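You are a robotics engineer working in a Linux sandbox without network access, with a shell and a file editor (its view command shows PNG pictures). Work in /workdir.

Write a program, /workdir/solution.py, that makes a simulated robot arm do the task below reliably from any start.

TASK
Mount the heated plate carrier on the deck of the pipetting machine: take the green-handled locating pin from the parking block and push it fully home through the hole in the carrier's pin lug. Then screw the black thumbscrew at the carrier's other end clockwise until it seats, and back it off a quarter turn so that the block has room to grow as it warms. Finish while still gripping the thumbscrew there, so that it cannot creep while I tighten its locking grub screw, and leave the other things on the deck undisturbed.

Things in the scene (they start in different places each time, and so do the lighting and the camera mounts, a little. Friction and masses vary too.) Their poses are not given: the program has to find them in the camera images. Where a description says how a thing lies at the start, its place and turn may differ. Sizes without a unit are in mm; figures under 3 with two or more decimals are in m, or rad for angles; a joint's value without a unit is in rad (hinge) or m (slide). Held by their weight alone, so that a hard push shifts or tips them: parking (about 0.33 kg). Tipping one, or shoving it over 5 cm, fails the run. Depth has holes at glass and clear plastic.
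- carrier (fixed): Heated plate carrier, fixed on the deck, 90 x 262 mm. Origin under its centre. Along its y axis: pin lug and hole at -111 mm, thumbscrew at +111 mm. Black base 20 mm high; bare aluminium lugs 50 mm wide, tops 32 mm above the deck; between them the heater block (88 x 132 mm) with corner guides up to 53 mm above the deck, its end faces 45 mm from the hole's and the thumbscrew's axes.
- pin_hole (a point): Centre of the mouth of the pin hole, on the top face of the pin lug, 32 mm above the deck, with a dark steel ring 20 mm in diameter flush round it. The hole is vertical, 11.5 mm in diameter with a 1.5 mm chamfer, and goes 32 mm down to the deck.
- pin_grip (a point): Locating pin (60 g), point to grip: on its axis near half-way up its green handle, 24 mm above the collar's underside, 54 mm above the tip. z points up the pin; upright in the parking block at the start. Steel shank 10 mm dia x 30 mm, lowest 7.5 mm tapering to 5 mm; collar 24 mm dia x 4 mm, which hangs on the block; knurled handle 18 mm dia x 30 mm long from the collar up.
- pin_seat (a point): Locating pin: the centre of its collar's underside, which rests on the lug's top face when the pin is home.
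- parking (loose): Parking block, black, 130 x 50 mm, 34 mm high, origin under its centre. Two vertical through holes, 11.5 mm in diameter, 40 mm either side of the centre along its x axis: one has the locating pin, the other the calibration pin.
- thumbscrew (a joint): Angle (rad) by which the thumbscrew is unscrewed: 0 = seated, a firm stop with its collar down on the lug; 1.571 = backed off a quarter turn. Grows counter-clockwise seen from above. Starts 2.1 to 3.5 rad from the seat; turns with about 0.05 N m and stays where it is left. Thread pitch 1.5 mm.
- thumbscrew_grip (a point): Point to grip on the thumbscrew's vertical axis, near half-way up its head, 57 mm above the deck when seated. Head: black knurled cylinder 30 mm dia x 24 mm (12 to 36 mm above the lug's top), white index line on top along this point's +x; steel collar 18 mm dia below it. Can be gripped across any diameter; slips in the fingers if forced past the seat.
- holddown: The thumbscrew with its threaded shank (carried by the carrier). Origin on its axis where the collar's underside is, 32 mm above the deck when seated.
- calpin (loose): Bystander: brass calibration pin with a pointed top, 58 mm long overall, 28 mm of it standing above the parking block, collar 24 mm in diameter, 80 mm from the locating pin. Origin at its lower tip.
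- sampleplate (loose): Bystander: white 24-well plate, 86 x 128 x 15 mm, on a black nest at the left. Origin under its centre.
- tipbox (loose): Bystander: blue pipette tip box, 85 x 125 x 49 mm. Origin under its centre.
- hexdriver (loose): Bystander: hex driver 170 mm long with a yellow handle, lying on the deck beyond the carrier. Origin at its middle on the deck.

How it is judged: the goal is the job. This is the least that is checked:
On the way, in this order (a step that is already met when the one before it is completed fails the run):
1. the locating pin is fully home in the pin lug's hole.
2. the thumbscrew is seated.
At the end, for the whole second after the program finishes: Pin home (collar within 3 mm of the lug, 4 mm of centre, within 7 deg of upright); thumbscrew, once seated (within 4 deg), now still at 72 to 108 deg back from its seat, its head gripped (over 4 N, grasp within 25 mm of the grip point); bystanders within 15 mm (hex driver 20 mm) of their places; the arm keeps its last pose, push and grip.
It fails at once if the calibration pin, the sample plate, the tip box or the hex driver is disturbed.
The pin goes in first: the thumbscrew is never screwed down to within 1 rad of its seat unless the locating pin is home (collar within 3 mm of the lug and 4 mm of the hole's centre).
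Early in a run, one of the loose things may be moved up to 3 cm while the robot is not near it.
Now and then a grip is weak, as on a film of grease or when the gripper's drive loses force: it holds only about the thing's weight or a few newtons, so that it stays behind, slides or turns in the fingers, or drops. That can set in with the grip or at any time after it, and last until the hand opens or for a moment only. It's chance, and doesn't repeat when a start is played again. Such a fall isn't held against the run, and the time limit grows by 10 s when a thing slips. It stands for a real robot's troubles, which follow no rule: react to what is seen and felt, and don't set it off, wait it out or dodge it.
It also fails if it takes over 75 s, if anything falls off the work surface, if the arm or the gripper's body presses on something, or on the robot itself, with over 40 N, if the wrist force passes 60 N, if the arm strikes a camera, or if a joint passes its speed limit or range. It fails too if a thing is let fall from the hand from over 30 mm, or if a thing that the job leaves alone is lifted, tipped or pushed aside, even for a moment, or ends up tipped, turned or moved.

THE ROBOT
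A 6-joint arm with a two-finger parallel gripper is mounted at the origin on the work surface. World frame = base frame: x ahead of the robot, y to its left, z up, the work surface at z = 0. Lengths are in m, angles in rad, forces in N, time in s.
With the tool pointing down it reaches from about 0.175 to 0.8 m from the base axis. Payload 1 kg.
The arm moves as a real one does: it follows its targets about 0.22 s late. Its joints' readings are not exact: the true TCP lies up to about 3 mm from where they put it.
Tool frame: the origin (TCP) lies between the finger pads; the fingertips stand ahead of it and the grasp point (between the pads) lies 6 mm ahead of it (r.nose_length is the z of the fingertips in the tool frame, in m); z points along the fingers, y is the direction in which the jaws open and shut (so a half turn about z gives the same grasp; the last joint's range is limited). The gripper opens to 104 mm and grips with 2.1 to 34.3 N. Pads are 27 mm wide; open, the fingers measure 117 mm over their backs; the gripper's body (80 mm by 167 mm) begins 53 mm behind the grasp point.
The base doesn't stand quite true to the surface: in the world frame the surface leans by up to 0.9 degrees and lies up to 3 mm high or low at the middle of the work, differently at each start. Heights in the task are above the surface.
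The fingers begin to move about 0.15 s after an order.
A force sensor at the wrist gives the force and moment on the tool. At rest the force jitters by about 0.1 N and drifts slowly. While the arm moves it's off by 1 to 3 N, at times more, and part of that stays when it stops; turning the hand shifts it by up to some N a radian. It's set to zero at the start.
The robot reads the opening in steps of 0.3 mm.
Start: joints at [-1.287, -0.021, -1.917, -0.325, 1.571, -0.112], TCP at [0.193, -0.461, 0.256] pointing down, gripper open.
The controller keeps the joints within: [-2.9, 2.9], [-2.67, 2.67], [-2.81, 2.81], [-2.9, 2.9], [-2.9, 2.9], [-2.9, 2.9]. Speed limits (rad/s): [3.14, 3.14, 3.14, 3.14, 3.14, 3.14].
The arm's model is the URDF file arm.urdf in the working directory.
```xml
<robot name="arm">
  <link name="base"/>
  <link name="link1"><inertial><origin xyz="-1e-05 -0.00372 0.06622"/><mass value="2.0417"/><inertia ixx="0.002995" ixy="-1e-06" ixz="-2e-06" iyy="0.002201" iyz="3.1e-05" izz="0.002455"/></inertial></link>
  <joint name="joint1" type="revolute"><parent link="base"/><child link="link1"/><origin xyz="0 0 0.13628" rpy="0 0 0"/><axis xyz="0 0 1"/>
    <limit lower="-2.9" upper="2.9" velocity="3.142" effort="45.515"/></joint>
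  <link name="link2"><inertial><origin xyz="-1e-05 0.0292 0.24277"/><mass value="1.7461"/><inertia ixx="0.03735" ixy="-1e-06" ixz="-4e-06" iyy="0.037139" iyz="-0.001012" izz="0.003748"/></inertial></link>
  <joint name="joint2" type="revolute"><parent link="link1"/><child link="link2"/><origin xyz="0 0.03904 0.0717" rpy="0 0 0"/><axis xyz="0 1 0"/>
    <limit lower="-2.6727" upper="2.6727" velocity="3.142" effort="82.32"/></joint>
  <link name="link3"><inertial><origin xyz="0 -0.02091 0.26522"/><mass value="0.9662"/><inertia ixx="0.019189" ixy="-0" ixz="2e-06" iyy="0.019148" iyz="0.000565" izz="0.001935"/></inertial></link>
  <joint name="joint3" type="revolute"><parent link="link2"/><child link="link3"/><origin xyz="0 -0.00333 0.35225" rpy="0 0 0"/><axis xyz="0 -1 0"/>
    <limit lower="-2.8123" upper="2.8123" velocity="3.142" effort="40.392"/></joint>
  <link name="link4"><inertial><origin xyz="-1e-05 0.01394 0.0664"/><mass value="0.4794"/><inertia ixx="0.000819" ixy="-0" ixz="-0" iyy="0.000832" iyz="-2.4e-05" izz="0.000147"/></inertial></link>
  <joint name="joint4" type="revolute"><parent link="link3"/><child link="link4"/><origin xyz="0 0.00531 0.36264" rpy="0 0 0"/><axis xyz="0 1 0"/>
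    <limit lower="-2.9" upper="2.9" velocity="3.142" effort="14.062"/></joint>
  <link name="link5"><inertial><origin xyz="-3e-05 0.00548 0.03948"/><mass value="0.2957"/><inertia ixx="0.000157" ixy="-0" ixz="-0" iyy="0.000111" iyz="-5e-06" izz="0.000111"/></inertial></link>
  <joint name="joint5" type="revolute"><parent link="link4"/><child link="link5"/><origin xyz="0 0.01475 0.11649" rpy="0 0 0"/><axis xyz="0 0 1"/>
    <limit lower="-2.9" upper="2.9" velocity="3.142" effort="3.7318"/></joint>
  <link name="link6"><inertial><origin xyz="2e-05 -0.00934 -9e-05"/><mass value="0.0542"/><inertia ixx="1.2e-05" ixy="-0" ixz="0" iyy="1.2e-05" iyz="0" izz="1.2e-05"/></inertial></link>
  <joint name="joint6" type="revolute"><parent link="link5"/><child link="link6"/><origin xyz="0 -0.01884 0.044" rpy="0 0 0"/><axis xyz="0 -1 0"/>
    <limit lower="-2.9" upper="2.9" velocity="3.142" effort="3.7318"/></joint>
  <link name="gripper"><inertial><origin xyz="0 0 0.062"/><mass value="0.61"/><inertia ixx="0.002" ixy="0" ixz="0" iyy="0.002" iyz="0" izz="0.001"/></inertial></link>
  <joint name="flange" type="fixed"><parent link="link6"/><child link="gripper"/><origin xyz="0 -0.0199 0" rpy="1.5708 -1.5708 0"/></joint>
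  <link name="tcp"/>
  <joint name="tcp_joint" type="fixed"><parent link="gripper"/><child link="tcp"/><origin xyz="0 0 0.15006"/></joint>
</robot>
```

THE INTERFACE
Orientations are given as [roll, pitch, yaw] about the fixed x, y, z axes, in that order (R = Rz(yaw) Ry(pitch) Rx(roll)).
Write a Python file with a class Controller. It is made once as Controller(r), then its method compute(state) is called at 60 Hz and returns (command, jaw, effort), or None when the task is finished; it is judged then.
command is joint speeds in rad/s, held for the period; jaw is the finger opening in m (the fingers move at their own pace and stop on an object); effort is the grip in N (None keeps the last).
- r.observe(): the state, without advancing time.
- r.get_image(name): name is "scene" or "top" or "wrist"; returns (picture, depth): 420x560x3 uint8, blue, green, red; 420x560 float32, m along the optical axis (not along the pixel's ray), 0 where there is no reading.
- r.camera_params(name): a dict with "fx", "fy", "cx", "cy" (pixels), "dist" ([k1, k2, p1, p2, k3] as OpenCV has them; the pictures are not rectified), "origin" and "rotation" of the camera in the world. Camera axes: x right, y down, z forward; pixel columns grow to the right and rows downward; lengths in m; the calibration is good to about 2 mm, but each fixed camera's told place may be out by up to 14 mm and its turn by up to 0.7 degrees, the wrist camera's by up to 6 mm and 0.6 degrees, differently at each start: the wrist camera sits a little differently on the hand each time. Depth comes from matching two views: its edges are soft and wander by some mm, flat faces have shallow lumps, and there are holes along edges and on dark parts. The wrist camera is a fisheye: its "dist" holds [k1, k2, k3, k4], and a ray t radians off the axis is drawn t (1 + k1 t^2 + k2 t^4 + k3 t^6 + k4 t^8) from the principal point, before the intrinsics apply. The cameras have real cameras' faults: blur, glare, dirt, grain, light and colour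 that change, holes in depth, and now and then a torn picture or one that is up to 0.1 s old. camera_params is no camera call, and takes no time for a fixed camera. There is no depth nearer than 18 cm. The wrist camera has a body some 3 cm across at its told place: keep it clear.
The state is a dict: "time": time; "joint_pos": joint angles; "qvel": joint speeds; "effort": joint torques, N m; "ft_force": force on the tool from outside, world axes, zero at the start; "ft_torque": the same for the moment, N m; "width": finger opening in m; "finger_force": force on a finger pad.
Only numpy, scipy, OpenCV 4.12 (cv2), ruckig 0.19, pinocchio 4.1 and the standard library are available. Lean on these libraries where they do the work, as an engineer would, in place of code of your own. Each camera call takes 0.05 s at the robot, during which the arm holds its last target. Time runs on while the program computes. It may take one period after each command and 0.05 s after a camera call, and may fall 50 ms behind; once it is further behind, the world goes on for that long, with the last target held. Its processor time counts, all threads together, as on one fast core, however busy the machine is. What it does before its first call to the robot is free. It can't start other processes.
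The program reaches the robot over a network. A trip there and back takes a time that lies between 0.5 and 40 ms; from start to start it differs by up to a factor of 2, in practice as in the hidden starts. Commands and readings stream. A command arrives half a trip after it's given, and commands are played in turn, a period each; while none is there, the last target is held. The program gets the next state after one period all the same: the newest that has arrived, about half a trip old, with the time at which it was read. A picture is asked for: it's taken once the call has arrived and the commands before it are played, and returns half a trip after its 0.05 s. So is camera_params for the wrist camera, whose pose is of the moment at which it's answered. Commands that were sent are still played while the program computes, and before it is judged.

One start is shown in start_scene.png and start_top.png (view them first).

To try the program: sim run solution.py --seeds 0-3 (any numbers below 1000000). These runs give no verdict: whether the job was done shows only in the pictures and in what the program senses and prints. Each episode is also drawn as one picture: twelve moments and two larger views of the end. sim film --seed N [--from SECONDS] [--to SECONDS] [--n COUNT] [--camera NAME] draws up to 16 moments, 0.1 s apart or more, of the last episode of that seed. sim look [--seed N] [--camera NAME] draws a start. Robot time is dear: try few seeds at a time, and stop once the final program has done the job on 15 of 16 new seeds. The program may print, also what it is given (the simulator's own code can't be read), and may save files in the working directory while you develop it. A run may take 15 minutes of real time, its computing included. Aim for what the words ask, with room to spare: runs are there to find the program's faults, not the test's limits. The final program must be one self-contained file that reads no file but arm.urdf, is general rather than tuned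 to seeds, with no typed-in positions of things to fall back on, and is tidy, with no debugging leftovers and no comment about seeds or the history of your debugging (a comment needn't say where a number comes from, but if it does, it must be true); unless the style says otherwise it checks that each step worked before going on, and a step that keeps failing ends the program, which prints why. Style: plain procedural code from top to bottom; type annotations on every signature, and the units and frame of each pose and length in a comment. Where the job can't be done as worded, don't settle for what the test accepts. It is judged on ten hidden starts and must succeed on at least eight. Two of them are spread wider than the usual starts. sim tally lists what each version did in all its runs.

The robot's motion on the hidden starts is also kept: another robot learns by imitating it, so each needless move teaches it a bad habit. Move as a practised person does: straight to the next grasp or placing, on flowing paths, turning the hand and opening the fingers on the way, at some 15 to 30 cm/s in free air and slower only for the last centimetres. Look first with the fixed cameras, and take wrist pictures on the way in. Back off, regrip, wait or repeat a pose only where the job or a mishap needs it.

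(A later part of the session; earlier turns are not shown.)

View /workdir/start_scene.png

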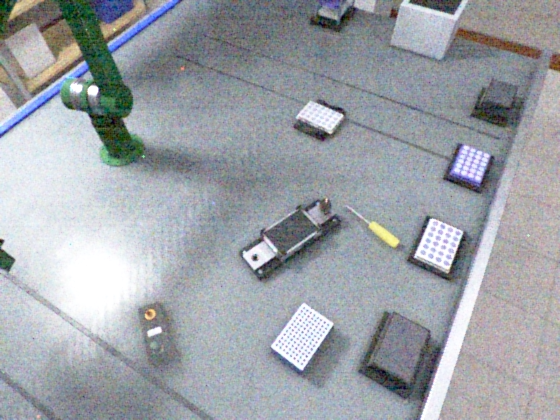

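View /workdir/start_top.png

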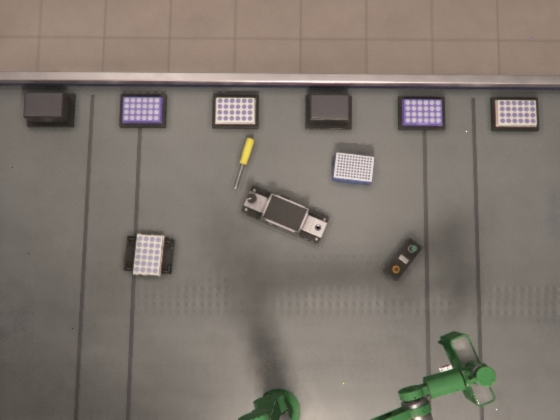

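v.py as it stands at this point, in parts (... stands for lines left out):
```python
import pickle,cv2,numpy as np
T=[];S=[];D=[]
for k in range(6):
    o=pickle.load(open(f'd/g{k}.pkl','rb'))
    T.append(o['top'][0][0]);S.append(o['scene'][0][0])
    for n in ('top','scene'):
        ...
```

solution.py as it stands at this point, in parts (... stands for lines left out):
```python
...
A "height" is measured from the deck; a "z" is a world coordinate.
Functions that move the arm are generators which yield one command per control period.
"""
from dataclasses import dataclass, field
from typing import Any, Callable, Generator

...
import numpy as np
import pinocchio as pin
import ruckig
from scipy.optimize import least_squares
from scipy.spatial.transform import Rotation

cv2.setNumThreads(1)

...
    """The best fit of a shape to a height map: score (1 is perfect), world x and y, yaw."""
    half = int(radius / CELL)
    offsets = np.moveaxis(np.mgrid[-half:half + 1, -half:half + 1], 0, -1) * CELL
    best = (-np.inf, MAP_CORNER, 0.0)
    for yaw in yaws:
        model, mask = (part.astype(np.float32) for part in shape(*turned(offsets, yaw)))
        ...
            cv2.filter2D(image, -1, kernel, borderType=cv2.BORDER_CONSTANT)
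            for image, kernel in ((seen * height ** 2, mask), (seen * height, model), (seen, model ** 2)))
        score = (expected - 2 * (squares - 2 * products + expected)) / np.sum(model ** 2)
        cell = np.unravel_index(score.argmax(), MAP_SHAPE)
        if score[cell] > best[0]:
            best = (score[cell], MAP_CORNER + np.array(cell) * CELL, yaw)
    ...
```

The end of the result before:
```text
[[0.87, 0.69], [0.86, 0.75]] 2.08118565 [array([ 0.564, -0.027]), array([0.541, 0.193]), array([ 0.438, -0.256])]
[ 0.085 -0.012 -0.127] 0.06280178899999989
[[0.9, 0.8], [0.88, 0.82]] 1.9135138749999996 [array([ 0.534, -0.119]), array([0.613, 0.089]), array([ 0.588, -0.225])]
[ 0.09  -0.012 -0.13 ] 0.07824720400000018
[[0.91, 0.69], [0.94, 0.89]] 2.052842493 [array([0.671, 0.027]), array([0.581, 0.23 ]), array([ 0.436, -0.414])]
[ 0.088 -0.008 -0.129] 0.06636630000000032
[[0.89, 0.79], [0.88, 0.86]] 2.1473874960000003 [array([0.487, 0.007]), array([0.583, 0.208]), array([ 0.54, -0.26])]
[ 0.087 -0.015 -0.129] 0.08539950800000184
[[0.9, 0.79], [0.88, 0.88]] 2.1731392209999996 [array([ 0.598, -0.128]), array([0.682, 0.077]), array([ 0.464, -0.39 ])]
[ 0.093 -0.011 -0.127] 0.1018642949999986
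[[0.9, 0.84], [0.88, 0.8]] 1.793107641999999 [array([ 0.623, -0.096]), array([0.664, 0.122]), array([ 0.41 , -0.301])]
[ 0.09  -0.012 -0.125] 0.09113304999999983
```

```bash
cd /workdir; python - <<'E'
s=open('solution.py').read()
a=s.index("    best = (-np.inf, MAP_CORNER, 0.0)");b=s.index("        cell = np.unravel_index(score.argmax(), MAP_SHAPE)")
s=s[:a]+'''    size = [fft.next_fast_len(length + half, real=True) for length in MAP_SHAPE]
    maps = fft.rfft2(np.stack([seen * height ** 2, seen * height, seen]), size)
    best = (-np.inf, MAP_CORNER, 0.0)
    for yaw in yaws:
        model, mask = (part.astype(np.float32) for part in shape(*turned(-offsets, yaw)))
        model = cv2.GaussianBlur(model, (0, 0), 0.6) * mask
        # Over the cells seen: the sum of model^2 - 2 (height - model)^2.
        kernels = fft.rfft2(np.stack([-2 * mask, 4 * model, -model ** 2]) / np.sum(model ** 2), size)
        score = fft.irfft2((maps * kernels).sum(0), size)[half:half + MAP_SHAPE[0], half:half + MAP_SHAPE[1]]
'''+s[b:]
s=s.replace("from scipy.optimize","from scipy import fft\nfrom scipy.optimize").replace("from scipy.spatial.transform import Rotation\n","").replace("dataclass, field","dataclass")
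open('solution.py','w').write(s)
E
cat > t1.py <<'E'
import pickle,time,numpy as np,solution as S
np.set_printoptions(precision=3,suppress=True)
class R:
    def __init__(s,o):s.o=o
    def get_image(s,n):return s.o[n][0]
    def camera_params(s,n):return s.o[n][1]
    def observe(s):return s.o['s']
for k in range(6):
    r=R(pickle.load(open(f'd/g{k}.pkl','rb')));t=time.process_time()
    print([[round(float(x[0]),2) for x in S.survey_with(r,c)] for c in('top','scene')],time.process_time()-t,S.survey(r))
E
OPENBLAS_NUM_THREADS=1 python t1.py; cat solution.py devtail.py > dev.py; sim run dev.py --seeds 0-1
```

```text
[[0.87, 0.69], [0.86, 0.75]] 0.35215209599999997 [array([ 0.564, -0.027]), array([0.541, 0.193]), array([ 0.438, -0.256])]
[[0.9, 0.8], [0.88, 0.82]] 0.28391133599999985 [array([ 0.534, -0.119]), array([0.613, 0.089]), array([ 0.588, -0.225])]
[[0.91, 0.69], [0.94, 0.89]] 0.27979724400000006 [array([0.671, 0.027]), array([0.581, 0.23 ]), array([ 0.436, -0.414])]
[[0.89, 0.79], [0.88, 0.86]] 0.26743347900000014 [array([0.487, 0.007]), array([0.583, 0.208]), array([ 0.54, -0.26])]
[[0.9, 0.79], [0.88, 0.88]] 0.2753783219999999 [array([ 0.598, -0.128]), array([0.682, 0.077]), array([ 0.464, -0.39 ])]
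[[0.9, 0.84], [0.88, 0.8]] 0.2676332290000003 [array([ 0.623, -0.096]), array([0.664, 0.122]), array([ 0.41 , -0.301])]
seed 0: ran (17.88 s, 0.17 s of it while the program computed)
  peaks (forces smoothed over 0.04 s; joint_speed as a share of its limit): {'wrist_N': 21.0, 'joint_speed': 0.51}
  printed:
     0.00 fit_mount v-1 (array([ 0.0872, -0.0151, -0.1294]), np.float64(0.9404761904761905))
     0.00 survey v-1 [array([0.4872, 0.0073]), array([0.5828, 0.2077]), array([ 0.5397, -0.26  ])]
     1.75 find_top v0 [ 0.5394 -0.2623  0.0712]
     2.09 find_top v1 [ 0.5383 -0.2637  0.0712]
     2.29 find_top v2 [ 0.5379 -0.2639  0.0711]
     4.99 find_hole v3 [0.4844 0.0049 0.0371]
     5.34 find_hole v4 [0.4846 0.004  0.037 ]
     5.62 find_hole v5 [0.4846 0.004  0.037 ]
    depth 1.7177907774196255e-05 [-4.91230509  0.75601162  7.64319974]
     8.64 find_top v6 [0.4849 0.0045 0.0712]
    home [0.48489956 0.00451379 0.07121636] [0.48456216 0.00397061 0.0370038 ]
     9.22 find_top v7 None
     9.56 find_top v8 [0.5786 0.2059 0.0758]
     9.80 find_top v9 [0.5787 0.2061 0.0757]
    True
     10.90 find_index v10 2.721410561086793
    line 2.721410561086793 1.5392749243536854
     12.32 find_index v11 1.1139783412346553
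    line 1.1139783412346553 -0.10915989187669384
     13.60 find_index v12 -0.045800634643138244
    line -0.045800634643138244 -1.1533678643721816
     14.62 find_index v13 5.762101590201645
    seat -1.5839785608709458 5.762101590201645 -1.7641649741242582
     16.47 find_index v14 1.2838423071033693
    end 1.2838423071033693 -0.022822460582650805
    saved 539_260 t 16.4833
seed 1: ran (18.68 s, 0.07 s of it while the program computed)
  peaks (forces smoothed over 0.04 s; joint_speed as a share of its limit): {'wrist_N': 13.32, 'joint_speed': 0.51}
  printed:
     0.00 fit_mount v-1 (array([ 0.0878, -0.0078, -0.1287]), np.float64(0.9642857142857143))
     0.00 survey v-1 [array([0.6711, 0.0271]), array([0.5809, 0.2299]), array([ 0.4393, -0.421 ])]
     1.20 find_top v0 [ 0.4413 -0.4282  0.0692]
     1.53 find_top v1 [ 0.4418 -0.4276  0.0692]
     1.77 find_top v2 [ 0.4401 -0.4278  0.0699]
     5.33 find_hole v3 [0.6747 0.0159 0.0301]
     5.64 find_hole v4 [0.6739 0.0118 0.0306]
     6.16 find_hole v5 [0.6738 0.0112 0.0308]
    depth -0.00016086691875275005 [-2.92679387 -0.90436926  6.76597333]
     9.22 find_top v6 [0.6756 0.0122 0.065 ]
    home [0.67557058 0.01219862 0.06503318] [0.67378315 0.0112148  0.03079578]
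     9.82 find_top v7 None
     10.16 find_top v8 [0.588  0.2168 0.0683]
     10.49 find_top v9 [0.5877 0.2176 0.0683]
    True
     11.62 find_index v10 3.6415463610172445
    line 3.6415463610172445 1.5516152034747972
     13.04 find_index v11 2.089013718814451
    line 2.089013718814451 -0.09423415880949709
     14.32 find_index v12 0.9281994981276358
    line 0.9281994981276358 -1.1378590417153698
     15.46 find_index v13 0.40756876152388366
    seat -1.6495727122468538 0.40756876152388366 -1.8263016133395056
     17.32 find_index v14 2.161305908325013
    end 2.161305908325013 -0.08434173261291267
    saved 439_421 t 17.3333
seed 0 drawn, picture: /workdir/pics/film_11_0.png
seed 1 drawn, picture: /workdir/pics/film_11_1.png
2 run
```

View /workdir/pics/film_11_0.png

```bash
cd /workdir; cat > tr.py <<'E'
import pickle,sys,cv2,numpy as np,solution as S,pinocchio as pin
np.set_printoptions(precision=1,suppress=True,linewidth=200,floatmode='fixed')
L=pickle.load(open(f'd/r{sys.argv[1]}.pkl','rb'));a,b,n=map(float,sys.argv[2:5])
for s,q,j in L['log'][::int(n)]:
    if a<=s['time']<=b:
        T=S.tool_pose(s['joint_pos']);C=S.tool_pose(q);y=lambda T:pin.rpy.matrixToRpy(T.rotation)[2]
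        print('%.2f'%s['time'],C.translation*1000,(T.translation-C.translation)*1000,'%.2f %.2f'%(y(C),y(T)),s['ft_force'],'tz %.3f w %.1f ff %.1f'%(s['ft_torque'][2],s['width']*1000,s['finger_force']))
V=[cv2.putText(v[0][120:400,140:460].copy(),'%d %.1f'%(i,v[3]),(5,20),0,.7,(0,0,255),2) for i,v in enumerate(L['views'])]
while len(V)%6:V.append(V[0]*0)
cv2.imwrite('V.png',np.vstack([np.hstack(V[i:i+6]) for i in range(0,len(V),6)]))
E
python tr.py 539_260 1.5 17 5
```

View /workdir/V.png

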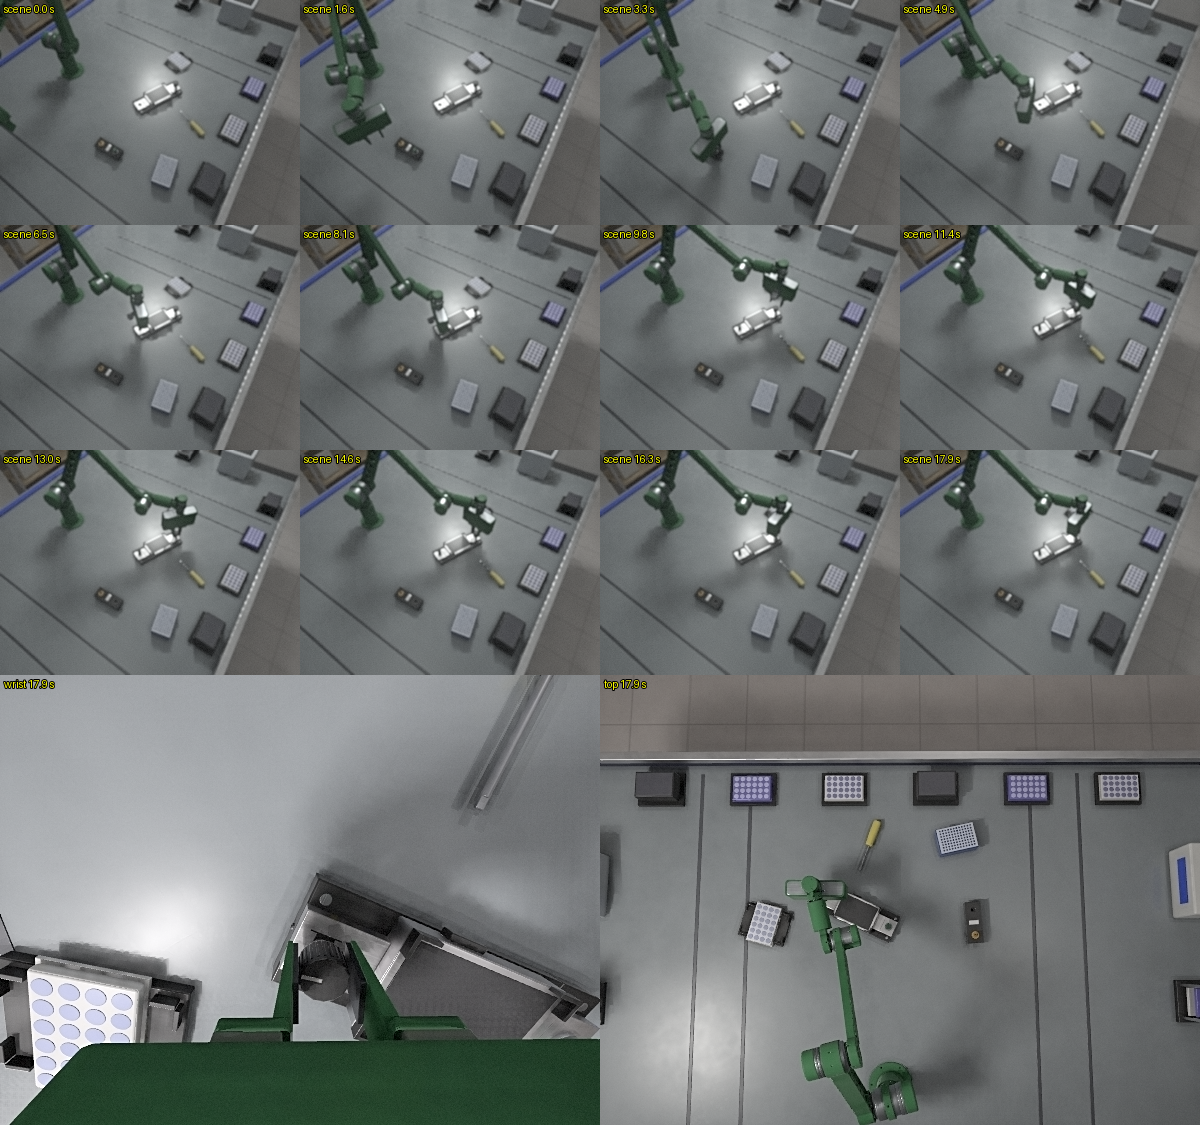

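```text
1.52 [ 447.7 -313.4  167.1] [-54.7 -30.8  16.3] -0.31 -0.49 [-1.1  0.9 -0.3] tz 0.015 w 46.0 ff 0.0
1.60 [ 467.9 -301.7  160.7] [-54.7 -30.6  16.4] -0.24 -0.43 [-1.7  0.8  0.2] tz 0.015 w 46.0 ff 0.0
1.68 [ 488.1 -290.0  154.3] [-54.8 -30.6  16.5] -0.17 -0.36 [-2.2 -0.5 -0.4] tz 0.010 w 46.0 ff 0.0
1.77 [ 507.6 -278.6  148.0] [-54.3 -30.2  16.6] -0.11 -0.29 [-2.3  1.3 -1.0] tz 0.005 w 46.0 ff 0.0
1.91 [ 523.5 -269.9  142.7] [-39.4 -20.4  11.9] -0.06 -0.18 [-1.5 -0.9 -0.1] tz 0.019 w 46.0 ff 0.0
1.99 [ 533.9 -265.9  140.6] [-35.3 -15.9   9.2] -0.04 -0.13 [-1.9 -0.2 -0.0] tz 0.019 w 46.0 ff 0.0
2.08 [ 538.8 -264.1  139.5] [-26.6 -10.0   6.1] -0.02 -0.09 [-2.1 -0.6 -0.5] tz 0.030 w 46.0 ff 0.0
2.21 [ 539.4 -262.7  136.4] [-10.9  -4.0   5.1] -0.00 -0.04 [-3.3 -0.5 -0.1] tz 0.020 w 46.0 ff 0.0
2.29 [ 538.7 -263.2  132.8] [-4.7 -1.4  7.1] 0.00 -0.03 [-2.0 -0.2  0.1] tz 0.029 w 46.0 ff 0.0
2.42 [ 538.0 -263.8  128.5] [-0.6  0.5  7.6] 0.00 -0.01 [-2.4 -0.7 -0.5] tz 0.025 w 46.0 ff 0.0
2.51 [ 537.9 -263.9  121.0] [ 0.3  0.2 13.0] 0.00 -0.00 [-2.7 -1.2 -0.6] tz 0.013 w 46.0 ff 0.0
2.59 [ 537.9 -263.9  111.1] [ 1.3 -0.5 20.3] 0.00 -0.00 [-2.5 -0.9  0.3] tz 0.018 w 46.0 ff 0.0
2.67 [ 537.9 -263.9  101.1] [ 1.4 -0.5 24.3] 0.00 0.00 [-2.1 -0.6 -0.1] tz 0.027 w 46.0 ff 0.0
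2.76 [ 537.9 -263.9   91.1] [ 1.0 -0.3 25.9] 0.00 0.00 [-1.7 -0.0 -0.7] tz 0.019 w 46.0 ff 0.0
2.84 [ 537.9 -263.9   81.1] [ 0.8 -0.1 26.5] 0.00 0.00 [-2.4 -1.1  0.0] tz 0.020 w 46.0 ff 0.0
2.92 [ 537.9 -263.9   72.3] [ 0.7 -0.1 25.6] 0.00 0.00 [-1.4 -1.0 -0.3] tz 0.023 w 46.0 ff 0.0
3.01 [ 537.9 -263.9   67.8] [ 0.5  0.0 20.4] 0.00 0.00 [-3.3 -1.8 -0.1] tz 0.027 w 46.0 ff 0.0
3.09 [ 537.9 -263.9   67.1] [ 0.3  0.1 12.4] 0.00 0.00 [-2.2  0.1 -0.1] tz 0.012 w 46.0 ff 0.0
3.17 [ 537.9 -263.9   67.1] [0.2 0.2 6.4] 0.00 0.00 [-2.5 -1.0 -0.7] tz 0.016 w 46.0 ff 0.0
3.26 [ 537.9 -263.9   67.1] [0.2 0.2 3.2] 0.00 0.00 [-2.1 -0.7 -0.0] tz 0.021 w 46.0 ff 0.0
3.34 [ 537.9 -263.9   67.1] [0.4 0.1 1.7] 0.00 0.00 [-2.4 -1.0 -0.2] tz 0.025 w 46.0 ff 0.0
3.42 [ 537.9 -263.9   67.1] [0.4 0.1 1.0] 0.00 0.00 [-2.6 -0.9 -0.0] tz 0.022 w 32.3 ff 0.0
3.51 [ 537.9 -263.9   67.2] [ 0.5 -0.0  0.7] 0.00 0.00 [-2.7 -0.7  0.4] tz 0.024 w 17.5 ff 18.0
3.59 [ 537.9 -263.9   68.8] [ 0.6 -0.0 -1.0] 0.00 0.00 [-2.9 -0.5  0.9] tz 0.023 w 17.5 ff 18.0
3.67 [ 537.9 -263.9   75.2] [ 0.5 -0.1 -7.4] 0.00 0.00 [-2.9 -0.4  0.9] tz 0.022 w 17.5 ff 18.0
3.76 [ 537.9 -263.9   85.8] [ -0.1   0.3 -18.0] 0.00 0.00 [-2.2 -0.9 -0.5] tz 0.022 w 17.5 ff 18.0
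3.84 [ 537.9 -263.9   97.4] [ -1.1   0.8 -26.7] 0.00 0.00 [-1.6 -1.1 -1.1] tz 0.022 w 17.5 ff 18.0
3.92 [ 537.9 -263.9  109.1] [ -1.3   0.9 -30.8] 0.00 0.00 [-2.7 -0.4 -1.5] tz 0.020 w 17.5 ff 18.0
4.01 [ 536.9 -262.8  119.7] [  0.3  -0.5 -30.9] 0.01 0.00 [-2.4 -0.1 -1.0] tz 0.024 w 17.5 ff 18.0
4.09 [ 533.9 -257.5  126.1] [  3.7  -6.0 -26.0] 0.05 0.00 [-2.1 -1.2 -0.6] tz 0.019 w 17.5 ff 18.0
4.17 [ 530.6 -246.7  127.2] [  5.9 -16.2 -16.7] 0.11 0.01 [-2.4 -1.7 -0.5] tz 0.019 w 17.5 ff 18.0
4.26 [ 527.4 -230.3  125.8] [  7.6 -31.0  -6.1] 0.17 0.03 [-1.6 -1.9  0.4] tz 0.018 w 17.5 ff 18.0
4.34 [ 524.2 -209.1  125.5] [  8.0 -45.5  -1.1] 0.23 0.08 [-2.8 -1.8 -1.1] tz 0.026 w 17.5 ff 18.0
4.42 [ 520.9 -186.2  127.6] [  8.0 -55.3  -2.1] 0.28 0.13 [-3.2 -1.5 -1.0] tz 0.022 w 17.5 ff 18.0
4.51 [ 517.7 -163.3  130.1] [  8.4 -60.9  -3.7] 0.34 0.18 [-2.1 -1.5 -1.4] tz 0.028 w 17.5 ff 18.0
4.59 [ 514.5 -140.3  132.6] [  8.8 -63.7  -4.7] 0.40 0.24 [-2.0 -1.6 -1.8] tz 0.018 w 17.5 ff 18.0
4.67 [ 511.2 -117.4  135.1] [  9.4 -64.7  -5.1] 0.46 0.30 [-2.6 -3.0 -0.8] tz 0.031 w 17.5 ff 18.0
4.76 [508.0 -94.4 137.6] [  9.9 -64.9  -5.3] 0.52 0.35 [-3.0 -2.6 -0.4] tz 0.021 w 17.5 ff 18.0
4.84 [504.8 -71.5 140.1] [ 10.4 -64.4  -5.4] 0.58 0.41 [-2.8 -2.2 -0.8] tz 0.029 w 17.5 ff 18.0
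4.92 [501.5 -48.6 142.6] [ 11.0 -63.2  -5.3] 0.64 0.47 [-2.2 -1.2  0.0] tz 0.029 w 17.5 ff 18.0
5.01 [498.3 -27.2 145.0] [ 11.1 -61.9  -5.1] 0.69 0.53 [-1.6 -2.9 -0.7] tz 0.029 w 17.5 ff 18.0
5.14 [495.5 -10.4 145.2] [  9.0 -45.0  -1.7] 0.74 0.62 [-4.6 -3.0 -3.0] tz 0.033 w 17.5 ff 18.0
5.22 [492.8   0.8 143.0] [  9.1 -39.5   2.1] 0.78 0.67 [-1.5 -3.3 -0.6] tz 0.031 w 17.5 ff 18.0
5.31 [490.1   6.4 140.5] [  9.0 -29.9   5.0] 0.81 0.71 [-2.0 -3.0 -1.6] tz 0.027 w 17.5 ff 18.0
5.44 [487.6   7.0 138.0] [  6.8 -12.4   5.3] 0.84 0.77 [-3.0 -2.2 -0.3] tz 0.031 w 17.5 ff 18.0
5.53 [485.7   5.2 135.5] [ 6.1 -4.5  5.9] 0.86 0.79 [-2.7 -2.6 -0.1] tz 0.036 w 17.5 ff 18.0
5.61 [484.9   4.3 133.2] [ 4.7 -0.9  6.2] 0.87 0.82 [-2.7 -2.0 -0.4] tz 0.037 w 17.5 ff 18.0
5.74 [484.9   4.3 132.7] [ 2.0 -0.1  3.4] 0.87 0.85 [-2.3 -2.9 -0.3] tz 0.033 w 17.5 ff 18.0
5.83 [484.9   4.3 132.0] [ 1.2 -0.0  3.2] 0.87 0.86 [-2.6 -2.7 -0.8] tz 0.030 w 17.5 ff 18.0
5.91 [484.9   4.3 127.4] [0.9 0.0 7.2] 0.87 0.86 [-2.4 -2.7 -0.6] tz 0.033 w 17.5 ff 18.0
5.99 [484.9   4.3 119.6] [ 0.8  0.0 13.5] 0.87 0.86 [-2.2 -2.2 -0.3] tz 0.035 w 17.5 ff 18.0
6.08 [484.9   4.3 111.3] [ 0.7  0.0 18.1] 0.87 0.86 [-2.6 -2.1 -0.3] tz 0.031 w 17.5 ff 18.0
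6.16 [484.9   4.3 102.9] [ 0.6  0.1 20.5] 0.87 0.86 [-3.0 -2.5 -0.3] tz 0.033 w 17.5 ff 18.0
6.24 [484.9   4.3  95.7] [ 0.4  0.1 20.5] 0.87 0.87 [-3.2 -2.8 -0.6] tz 0.027 w 17.5 ff 18.0
6.33 [484.9   4.3  92.5] [ 0.3  0.1 15.9] 0.87 0.87 [-3.2 -3.0  0.1] tz 0.026 w 17.5 ff 18.0
6.41 [484.9   4.3  92.8] [0.1 0.1 8.7] 0.87 0.87 [-2.8 -2.8 -1.0] tz 0.034 w 17.5 ff 18.0
6.49 [484.9   4.3  92.9] [-0.0  0.2  4.1] 0.87 0.87 [-3.1 -2.6 -1.3] tz 0.026 w 17.5 ff 18.0
6.58 [484.9   4.3  90.4] [0.1 0.1 4.6] 0.87 0.87 [-3.0 -2.7 -0.8] tz 0.035 w 17.5 ff 18.0
6.66 [484.9   4.3  87.0] [0.4 0.1 6.6] 0.87 0.87 [-2.2 -2.5 -0.5] tz 0.041 w 17.5 ff 18.0
6.74 [484.9   4.3  83.7] [0.4 0.1 7.9] 0.87 0.87 [-2.7 -2.5 -0.5] tz 0.034 w 17.5 ff 18.0
6.83 [484.9   4.3  80.4] [0.4 0.1 8.6] 0.87 0.87 [-2.4 -2.7 -0.6] tz 0.029 w 17.5 ff 18.0
6.91 [484.9   4.3  77.0] [0.3 0.1 8.8] 0.87 0.87 [-3.1 -2.3 -0.2] tz 0.036 w 17.5 ff 18.0
6.99 [484.9   4.3  73.7] [0.3 0.1 9.0] 0.87 0.87 [-2.5 -2.7 -0.5] tz 0.044 w 17.5 ff 18.0
7.08 [484.9   4.3  70.4] [0.3 0.1 9.0] 0.87 0.87 [-2.7 -2.6 -0.4] tz 0.036 w 17.5 ff 18.0
7.16 [484.9   4.3  68.7] [0.2 0.1 7.4] 0.87 0.87 [-2.4 -2.1  0.2] tz 0.027 w 17.5 ff 18.0
7.24 [484.9   4.3  69.4] [0.2 0.1 3.6] 0.87 0.87 [-2.3 -2.3 -1.3] tz 0.030 w 17.5 ff 18.0
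7.33 [484.9   4.3  69.4] [0.1 0.2 1.6] 0.87 0.87 [-2.3 -2.7 -0.9] tz 0.036 w 17.5 ff 18.0
7.41 [484.9   4.3  68.4] [0.2 0.1 1.8] 0.87 0.87 [-2.7 -2.8 -0.7] tz 0.039 w 17.5 ff 18.0
7.49 [484.9   4.3  67.4] [0.3 0.1 2.3] 0.87 0.87 [-2.5 -2.7 -0.6] tz 0.037 w 17.5 ff 18.0
7.58 [484.9   4.3  66.4] [0.3 0.1 2.6] 0.87 0.87 [-2.3 -2.5 -0.9] tz 0.036 w 17.5 ff 18.0
7.66 [484.9   4.3  65.4] [0.3 0.1 2.7] 0.87 0.87 [-2.4 -2.6 -0.8] tz 0.029 w 17.5 ff 18.0
7.74 [484.8   4.3  64.4] [0.7 0.1 3.3] 0.87 0.87 [-6.0 -2.1  5.4] tz 0.034 w 17.5 ff 18.0
7.83 [484.8   4.3  64.0] [1.0 0.1 3.7] 0.87 0.86 [-12.2  -1.5  13.2] tz 0.033 w 17.5 ff 18.1
7.91 [484.8   4.3  66.0] [1.2 0.1 1.7] 0.87 0.86 [-16.3  -1.0  18.8] tz 0.032 w 17.5 ff 18.1
7.99 [484.8   4.3  68.2] [ 0.5 -0.3 -2.5] 0.87 0.86 [-3.1 -3.1 -0.3] tz 0.031 w 31.0 ff 0.0
8.07 [484.8   4.3  72.5] [ 0.1 -0.1 -7.1] 0.87 0.86 [-2.4 -2.3 -0.3] tz 0.037 w 49.0 ff 0.0
8.16 [484.8   4.3  81.5] [ -0.7   0.0 -15.5] 0.87 0.86 [-2.8 -2.9 -0.2] tz 0.033 w 53.2 ff 0.0
8.24 [484.8   4.3  93.6] [ -1.3   0.2 -24.3] 0.87 0.86 [-2.8 -2.8 -0.2] tz 0.036 w 54.0 ff 0.0
8.32 [484.8   4.4 106.1] [ -1.0   0.2 -29.6] 0.87 0.86 [-2.6 -3.9  0.3] tz 0.036 w 54.0 ff 0.0
8.41 [485.6   6.0 117.5] [ -1.2  -1.5 -31.2] 0.87 0.86 [-2.8 -2.8  0.0] tz 0.038 w 54.0 ff 0.0
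8.49 [488.7  12.4 124.7] [ -3.8  -8.0 -27.5] 0.89 0.86 [-2.9 -2.6  0.4] tz 0.035 w 54.0 ff 0.0
8.57 [494.4  24.4 126.9] [ -8.4 -19.3 -19.2] 0.93 0.87 [-2.6 -3.1 -0.7] tz 0.037 w 54.0 ff 0.0
8.66 [502.6  41.7 127.0] [-14.2 -34.0 -11.0] 0.99 0.88 [-2.8 -4.7 -0.7] tz 0.040 w 54.0 ff 0.0
8.79 [511.9  62.3 126.0] [-16.3 -38.5  -1.9] 1.06 0.93 [-1.8 -2.9  0.2] tz 0.035 w 54.0 ff 0.0
8.88 [520.6  83.4 123.6] [-19.5 -48.2   2.4] 1.12 0.97 [-3.0 -3.4 -1.1] tz 0.033 w 54.0 ff 0.0
8.96 [529.3 104.5 121.8] [-21.1 -53.6   4.3] 1.18 1.02 [-3.1 -4.5 -0.1] tz 0.033 w 54.0 ff 0.0
9.04 [538.0 125.5 121.7] [-21.9 -56.7   3.4] 1.24 1.07 [-3.1 -3.8  0.9] tz 0.035 w 54.0 ff 0.0
9.12 [546.7 146.6 121.7] [-22.3 -57.7   2.3] 1.30 1.13 [-2.1 -3.4  0.7] tz 0.033 w 54.0 ff 0.0
9.21 [555.3 167.2 121.7] [-22.4 -57.9   1.6] 1.36 1.19 [-3.4 -4.6 -1.4] tz 0.037 w 54.0 ff 0.0
9.34 [564.0 184.5 121.7] [-18.0 -41.8   1.3] 1.42 1.29 [-1.1 -3.2 -0.2] tz 0.049 w 54.0 ff 0.0
9.43 [572.5 196.3 121.7] [-20.2 -36.6   1.0] 1.48 1.34 [-2.1 -3.4  1.2] tz 0.034 w 54.0 ff 0.0
9.51 [578.5 202.6 121.7] [-19.1 -28.0   0.9] 1.52 1.39 [-2.7 -3.3 -0.3] tz 0.046 w 54.0 ff 0.0
9.65 [580.0 204.2 121.7] [ -9.3 -10.6   0.9] 1.54 1.48 [-0.9 -4.4  0.2] tz 0.053 w 54.0 ff 0.0
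9.73 [579.5 204.4 122.9] [-4.7 -4.7 -0.3] 1.54 1.51 [-1.6 -3.7 -0.2] tz 0.050 w 54.0 ff 0.0
9.82 [578.8 205.6 123.8] [-1.8 -3.0 -1.4] 1.54 1.52 [-1.4 -3.7 -0.3] tz 0.046 w 54.0 ff 0.0
9.95 [578.7 206.1 122.0] [-0.2 -1.5  1.2] 1.54 1.53 [-1.9 -3.9  0.1] tz 0.039 w 54.0 ff 0.0
10.03 [578.7 206.1 115.2] [ 0.1 -0.8  8.2] 1.54 1.54 [-1.9 -3.7 -0.2] tz 0.045 w 54.0 ff 0.0
10.12 [578.7 206.1 105.5] [ 0.3 -0.3 16.3] 1.54 1.54 [-1.4 -3.9 -0.2] tz 0.039 w 54.0 ff 0.0
10.20 [578.7 206.1  95.5] [ 1.4  0.1 22.9] 1.54 1.54 [-2.0 -3.5  0.0] tz 0.046 w 54.0 ff 0.0
10.28 [578.7 206.1  85.5] [ 1.3  0.2 25.6] 1.54 1.54 [-2.1 -4.3 -0.0] tz 0.042 w 54.0 ff 0.0
10.37 [578.7 206.1  76.5] [ 0.9  0.2 25.4] 1.54 1.54 [-1.8 -4.5 -0.4] tz 0.044 w 54.0 ff 0.0
10.45 [578.7 206.1  71.6] [ 0.6  0.1 20.7] 1.54 1.54 [-2.0 -3.2 -0.6] tz 0.048 w 54.0 ff 0.0
10.53 [578.7 206.1  70.7] [ 0.3  0.1 12.8] 1.54 1.54 [-1.5 -4.2  0.1] tz 0.038 w 54.0 ff 0.0
10.62 [578.7 206.1  70.7] [0.1 0.0 6.6] 1.54 1.54 [-1.5 -4.3 -0.2] tz 0.042 w 54.0 ff 0.0
10.70 [578.7 206.1  70.7] [0.1 0.1 3.3] 1.54 1.54 [-1.2 -4.0  0.3] tz 0.049 w 54.0 ff 0.0
10.78 [578.7 206.1  70.7] [0.2 0.1 1.8] 1.54 1.54 [-2.2 -4.1  0.1] tz 0.041 w 54.0 ff 0.0
10.87 [578.7 206.1  70.7] [0.3 0.2 1.0] 1.54 1.54 [-2.0 -3.9  0.2] tz 0.038 w 40.3 ff 0.0
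11.00 [578.6 206.1  70.7] [-0.0  0.3  0.7] 1.54 1.54 [-10.8  -6.3   8.9] tz 0.045 w 29.6 ff 18.0
11.08 [578.3 206.0  70.7] [0.2 0.4 0.7] 1.52 1.54 [-11.1  -6.6   9.4] tz 0.041 w 29.6 ff 18.0
11.17 [578.1 206.0  70.7] [0.5 0.4 0.7] 1.45 1.54 [-11.6  -6.3   9.8] tz 0.071 w 29.6 ff 18.0
11.25 [577.8 205.9  70.7] [0.7 0.5 0.7] 1.34 1.51 [-10.5  -6.1   9.8] tz 0.086 w 29.6 ff 18.0
11.33 [577.6 205.9  70.7] [1.0 0.5 0.7] 1.21 1.47 [-9.3 -5.9  8.2] tz 0.093 w 29.6 ff 18.0
11.42 [577.5 205.9  70.7] [1.2 0.5 0.7] 1.07 1.38 [-6.3 -6.0  5.2] tz 0.104 w 29.6 ff 18.0
11.50 [577.5 205.9  70.7] [1.3 0.4 0.7] 0.94 1.28 [-3.4 -4.3  1.9] tz 0.101 w 29.6 ff 18.0
11.58 [577.5 205.9  70.7] [1.4 0.3 0.8] 0.81 1.16 [-0.6 -2.7 -0.1] tz 0.107 w 29.6 ff 18.0
11.67 [577.5 205.9  70.7] [1.6 0.0 0.8] 0.67 1.03 [ 1.7 -2.4 -1.7] tz 0.102 w 29.6 ff 18.0
11.75 [577.6 205.9  70.7] [ 1.7 -0.2  0.8] 0.54 0.90 [ 4.3 -2.2 -4.3] tz 0.114 w 29.6 ff 18.0
11.83 [577.7 206.0  70.7] [ 1.8 -0.4  0.7] 0.41 0.77 [ 4.1 -0.6 -5.2] tz 0.114 w 29.6 ff 18.0
11.92 [577.8 206.0  70.7] [ 1.9 -0.8  0.7] 0.27 0.64 [ 6.4  0.2 -4.5] tz 0.105 w 29.6 ff 18.0
12.00 [578.0 206.1  70.7] [ 1.8 -1.1  0.7] 0.14 0.51 [ 6.1 -0.1 -5.8] tz 0.110 w 29.6 ff 18.0
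12.08 [578.1 206.3  70.7] [ 1.8 -1.5  0.7] 0.01 0.37 [ 6.2  1.4 -4.8] tz 0.095 w 29.6 ff 18.0
12.17 [578.3 206.4  70.7] [ 1.7 -1.9  0.6] -0.13 0.24 [ 5.4  0.9 -5.1] tz 0.096 w 29.6 ff 18.0
12.25 [578.4 206.5  70.7] [ 1.6 -2.2  0.6] -0.26 0.10 [ 4.6  1.3 -3.4] tz 0.091 w 29.6 ff 18.0
12.33 [578.6 206.6  70.7] [ 1.6 -2.5  0.5] -0.39 -0.03 [ 3.8  0.3 -1.8] tz 0.084 w 29.6 ff 18.0
12.47 [578.6 206.7  70.7] [ 1.6 -3.0  0.5] -0.52 -0.23 [ 1.6  0.7 -0.9] tz 0.073 w 29.6 ff 18.0
12.55 [578.6 206.8  70.7] [ 1.5 -3.2  0.4] -0.60 -0.33 [1.1 0.0 0.3] tz 0.073 w 29.6 ff 18.0
12.63 [578.6 206.8  70.7] [ 1.5 -3.4  0.4] -0.65 -0.44 [-0.5 -0.9  1.3] tz 0.073 w 29.6 ff 18.0
12.72 [578.6 206.8  70.7] [ 1.5 -3.6  0.3] -0.67 -0.52 [-1.4 -2.2  1.9] tz 0.068 w 29.6 ff 18.0
12.80 [578.6 206.8  70.7] [ 1.4 -3.7  0.3] -0.70 -0.59 [-2.2 -1.9  3.3] tz 0.065 w 29.6 ff 18.0
12.88 [578.6 206.8  70.7] [ 1.4 -3.8  0.3] -0.76 -0.63 [-3.3 -2.4  4.5] tz 0.078 w 29.6 ff 18.0
12.97 [578.6 206.8  70.7] [ 1.4 -3.9  0.3] -0.82 -0.68 [-3.5 -3.2  5.9] tz 0.071 w 29.6 ff 18.0
13.05 [578.6 206.8  70.7] [ 1.3 -3.9  0.2] -0.88 -0.73 [-4.7 -3.6  6.6] tz 0.073 w 29.6 ff 18.0
13.13 [578.6 206.8  70.7] [ 1.3 -4.0  0.2] -0.94 -0.78 [-6.1 -3.8  8.1] tz 0.071 w 29.6 ff 18.0
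13.22 [578.5 206.8  70.7] [ 1.3 -4.1  0.2] -0.99 -0.84 [-7.5 -4.4  9.5] tz 0.079 w 29.6 ff 18.0
13.30 [578.4 206.8  70.7] [ 1.4 -4.2  0.1] -1.05 -0.90 [-7.8 -4.7  9.3] tz 0.071 w 29.6 ff 18.0
13.38 [578.3 206.8  70.7] [ 1.4 -4.3  0.1] -1.11 -0.96 [-8.7 -4.7  9.7] tz 0.079 w 29.6 ff 18.0
13.47 [578.1 206.8  70.7] [ 1.5 -4.3  0.1] -1.17 -1.01 [-10.1  -4.8  10.5] tz 0.077 w 29.6 ff 18.0
13.55 [577.9 206.8  70.7] [ 1.6 -4.4  0.1] -1.23 -1.07 [-10.3  -4.8  10.1] tz 0.079 w 29.6 ff 18.0
13.68 [577.6 206.8  70.7] [ 1.7 -4.4  0.1] -1.29 -1.16 [-9.1 -5.2 10.1] tz 0.072 w 29.6 ff 18.0
13.77 [577.5 206.8  70.7] [ 1.7 -4.5  0.1] -1.34 -1.21 [-9.0 -5.3 10.2] tz 0.071 w 29.6 ff 18.0
13.85 [577.3 206.8  70.7] [ 1.8 -4.5  0.1] -1.40 -1.26 [-8.7 -5.0  9.8] tz 0.073 w 29.6 ff 18.0
13.93 [577.2 206.7  70.7] [ 1.8 -4.5  0.0] -1.46 -1.31 [-8.5 -5.4  9.3] tz 0.075 w 29.6 ff 18.0
14.02 [577.0 206.7  70.7] [ 1.8 -4.5  0.1] -1.52 -1.37 [-8.0 -5.1  9.3] tz 0.076 w 29.6 ff 18.0
14.10 [576.9 206.7  70.7] [ 1.7 -4.5  0.0] -1.58 -1.42 [-7.7 -4.8  9.9] tz 0.068 w 29.6 ff 18.0
14.18 [576.8 206.7  70.7] [ 1.7 -4.6  0.0] -1.64 -1.48 [-7.5 -4.9  9.4] tz 0.071 w 29.6 ff 18.0
14.27 [576.8 206.7  70.7] [ 1.7 -4.5 -0.0] -1.69 -1.54 [-7.6 -5.7  9.0] tz 0.071 w 29.6 ff 18.0
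14.35 [576.7 206.7  70.7] [ 1.6 -4.6 -0.0] -1.75 -1.59 [-6.6 -4.7  8.1] tz 0.407 w 29.6 ff 18.0
14.43 [576.7 206.7  70.7] [ 1.5 -4.8 -0.1] -1.80 -1.65 [-6.3 -4.9  6.8] tz 0.506 w 29.6 ff 18.0
14.52 [576.7 206.7  70.7] [ 1.3 -5.4 -0.2] -1.80 -1.71 [-9.6 -7.3 11.6] tz 0.507 w 29.6 ff 18.0
14.60 [576.7 206.7  70.7] [ 1.2 -5.6 -0.2] -1.75 -1.75 [-6.7 -6.6  7.2] tz 0.448 w 29.6 ff 18.0
14.73 [576.7 206.7  70.7] [ 1.2 -5.4 -0.2] -1.68 -1.76 [-5.3 -5.6  5.9] tz 0.438 w 29.6 ff 18.0
14.82 [576.7 206.7  70.7] [ 1.2 -5.4 -0.2] -1.56 -1.75 [-4.6 -5.2  5.4] tz 0.117 w 29.6 ff 18.0
14.90 [576.7 206.7  70.7] [ 1.3 -5.4 -0.1] -1.43 -1.70 [-3.1 -5.2  2.9] tz -0.071 w 29.6 ff 18.0
14.98 [576.7 206.7  70.7] [ 1.5 -5.5 -0.1] -1.30 -1.62 [-0.4 -3.9 -0.1] tz -0.062 w 29.6 ff 18.0
15.07 [576.7 206.7  70.7] [ 1.8 -5.5 -0.1] -1.16 -1.51 [ 2.2 -3.0 -0.5] tz -0.066 w 29.6 ff 18.0
15.15 [576.7 206.7  70.7] [ 2.0 -5.5  0.0] -1.03 -1.40 [ 4.2 -1.7 -3.0] tz -0.070 w 29.6 ff 18.0
15.23 [576.9 206.8  70.7] [ 2.2 -5.5  0.0] -0.90 -1.27 [ 8.0 -1.0 -5.1] tz -0.073 w 29.6 ff 18.0
15.32 [577.1 206.9  70.7] [ 2.3 -5.4  0.1] -0.76 -1.14 [ 7.4 -1.1 -4.9] tz -0.076 w 29.6 ff 18.0
15.40 [577.4 207.0  70.7] [ 2.3 -5.3  0.2] -0.63 -1.01 [ 9.5 -0.7 -5.7] tz -0.074 w 29.6 ff 18.0
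15.48 [577.7 207.1  70.7] [ 2.3 -5.1  0.3] -0.50 -0.88 [ 8.8 -0.3 -5.8] tz -0.077 w 29.6 ff 18.0
15.57 [577.9 207.2  70.7] [ 2.3 -5.0  0.3] -0.36 -0.74 [ 9.7 -0.4 -6.6] tz -0.074 w 29.6 ff 18.0
15.65 [578.2 207.3  70.7] [ 2.3 -4.8  0.3] -0.23 -0.61 [ 9.5 -0.9 -6.9] tz -0.067 w 29.6 ff 18.0
15.73 [578.5 207.5  70.7] [ 2.2 -4.6  0.3] -0.12 -0.48 [ 9.2  0.6 -5.7] tz -0.061 w 29.6 ff 18.0
15.82 [578.8 207.6  70.7] [ 2.1 -4.3  0.3] -0.04 -0.35 [ 7.2  0.6 -5.4] tz -0.061 w 29.6 ff 18.0
15.90 [578.9 207.8  70.7] [ 2.1 -4.2  0.4] -0.02 -0.23 [ 6.3  0.6 -5.0] tz -0.048 w 29.6 ff 18.0
15.98 [579.1 207.9  70.7] [ 2.0 -4.0  0.4] -0.01 -0.14 [ 4.8  0.1 -3.8] tz -0.037 w 29.6 ff 18.0
16.07 [579.2 207.9  70.7] [ 1.9 -3.9  0.4] -0.01 -0.09 [ 4.0 -0.6 -3.0] tz -0.030 w 29.6 ff 18.0
16.15 [579.3 208.0  70.7] [ 1.9 -3.9  0.4] -0.01 -0.06 [ 2.9 -0.7 -2.8] tz -0.035 w 29.6 ff 18.0
16.23 [579.3 208.0  70.7] [ 1.9 -3.8  0.4] -0.01 -0.04 [ 2.5 -0.8 -2.2] tz -0.031 w 29.6 ff 18.0
16.32 [579.3 208.1  70.7] [ 1.8 -3.7  0.4] -0.01 -0.03 [ 2.8 -1.6 -2.2] tz -0.024 w 29.6 ff 18.0
16.40 [579.3 208.1  70.7] [ 1.8 -3.7  0.4] -0.01 -0.03 [ 2.1 -2.2 -1.8] tz -0.020 w 29.6 ff 18.0
16.48 [579.3 208.1  70.7] [ 1.8 -3.7  0.4] -0.01 -0.02 [ 2.6 -2.3 -1.9] tz -0.023 w 29.6 ff 18.0
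```

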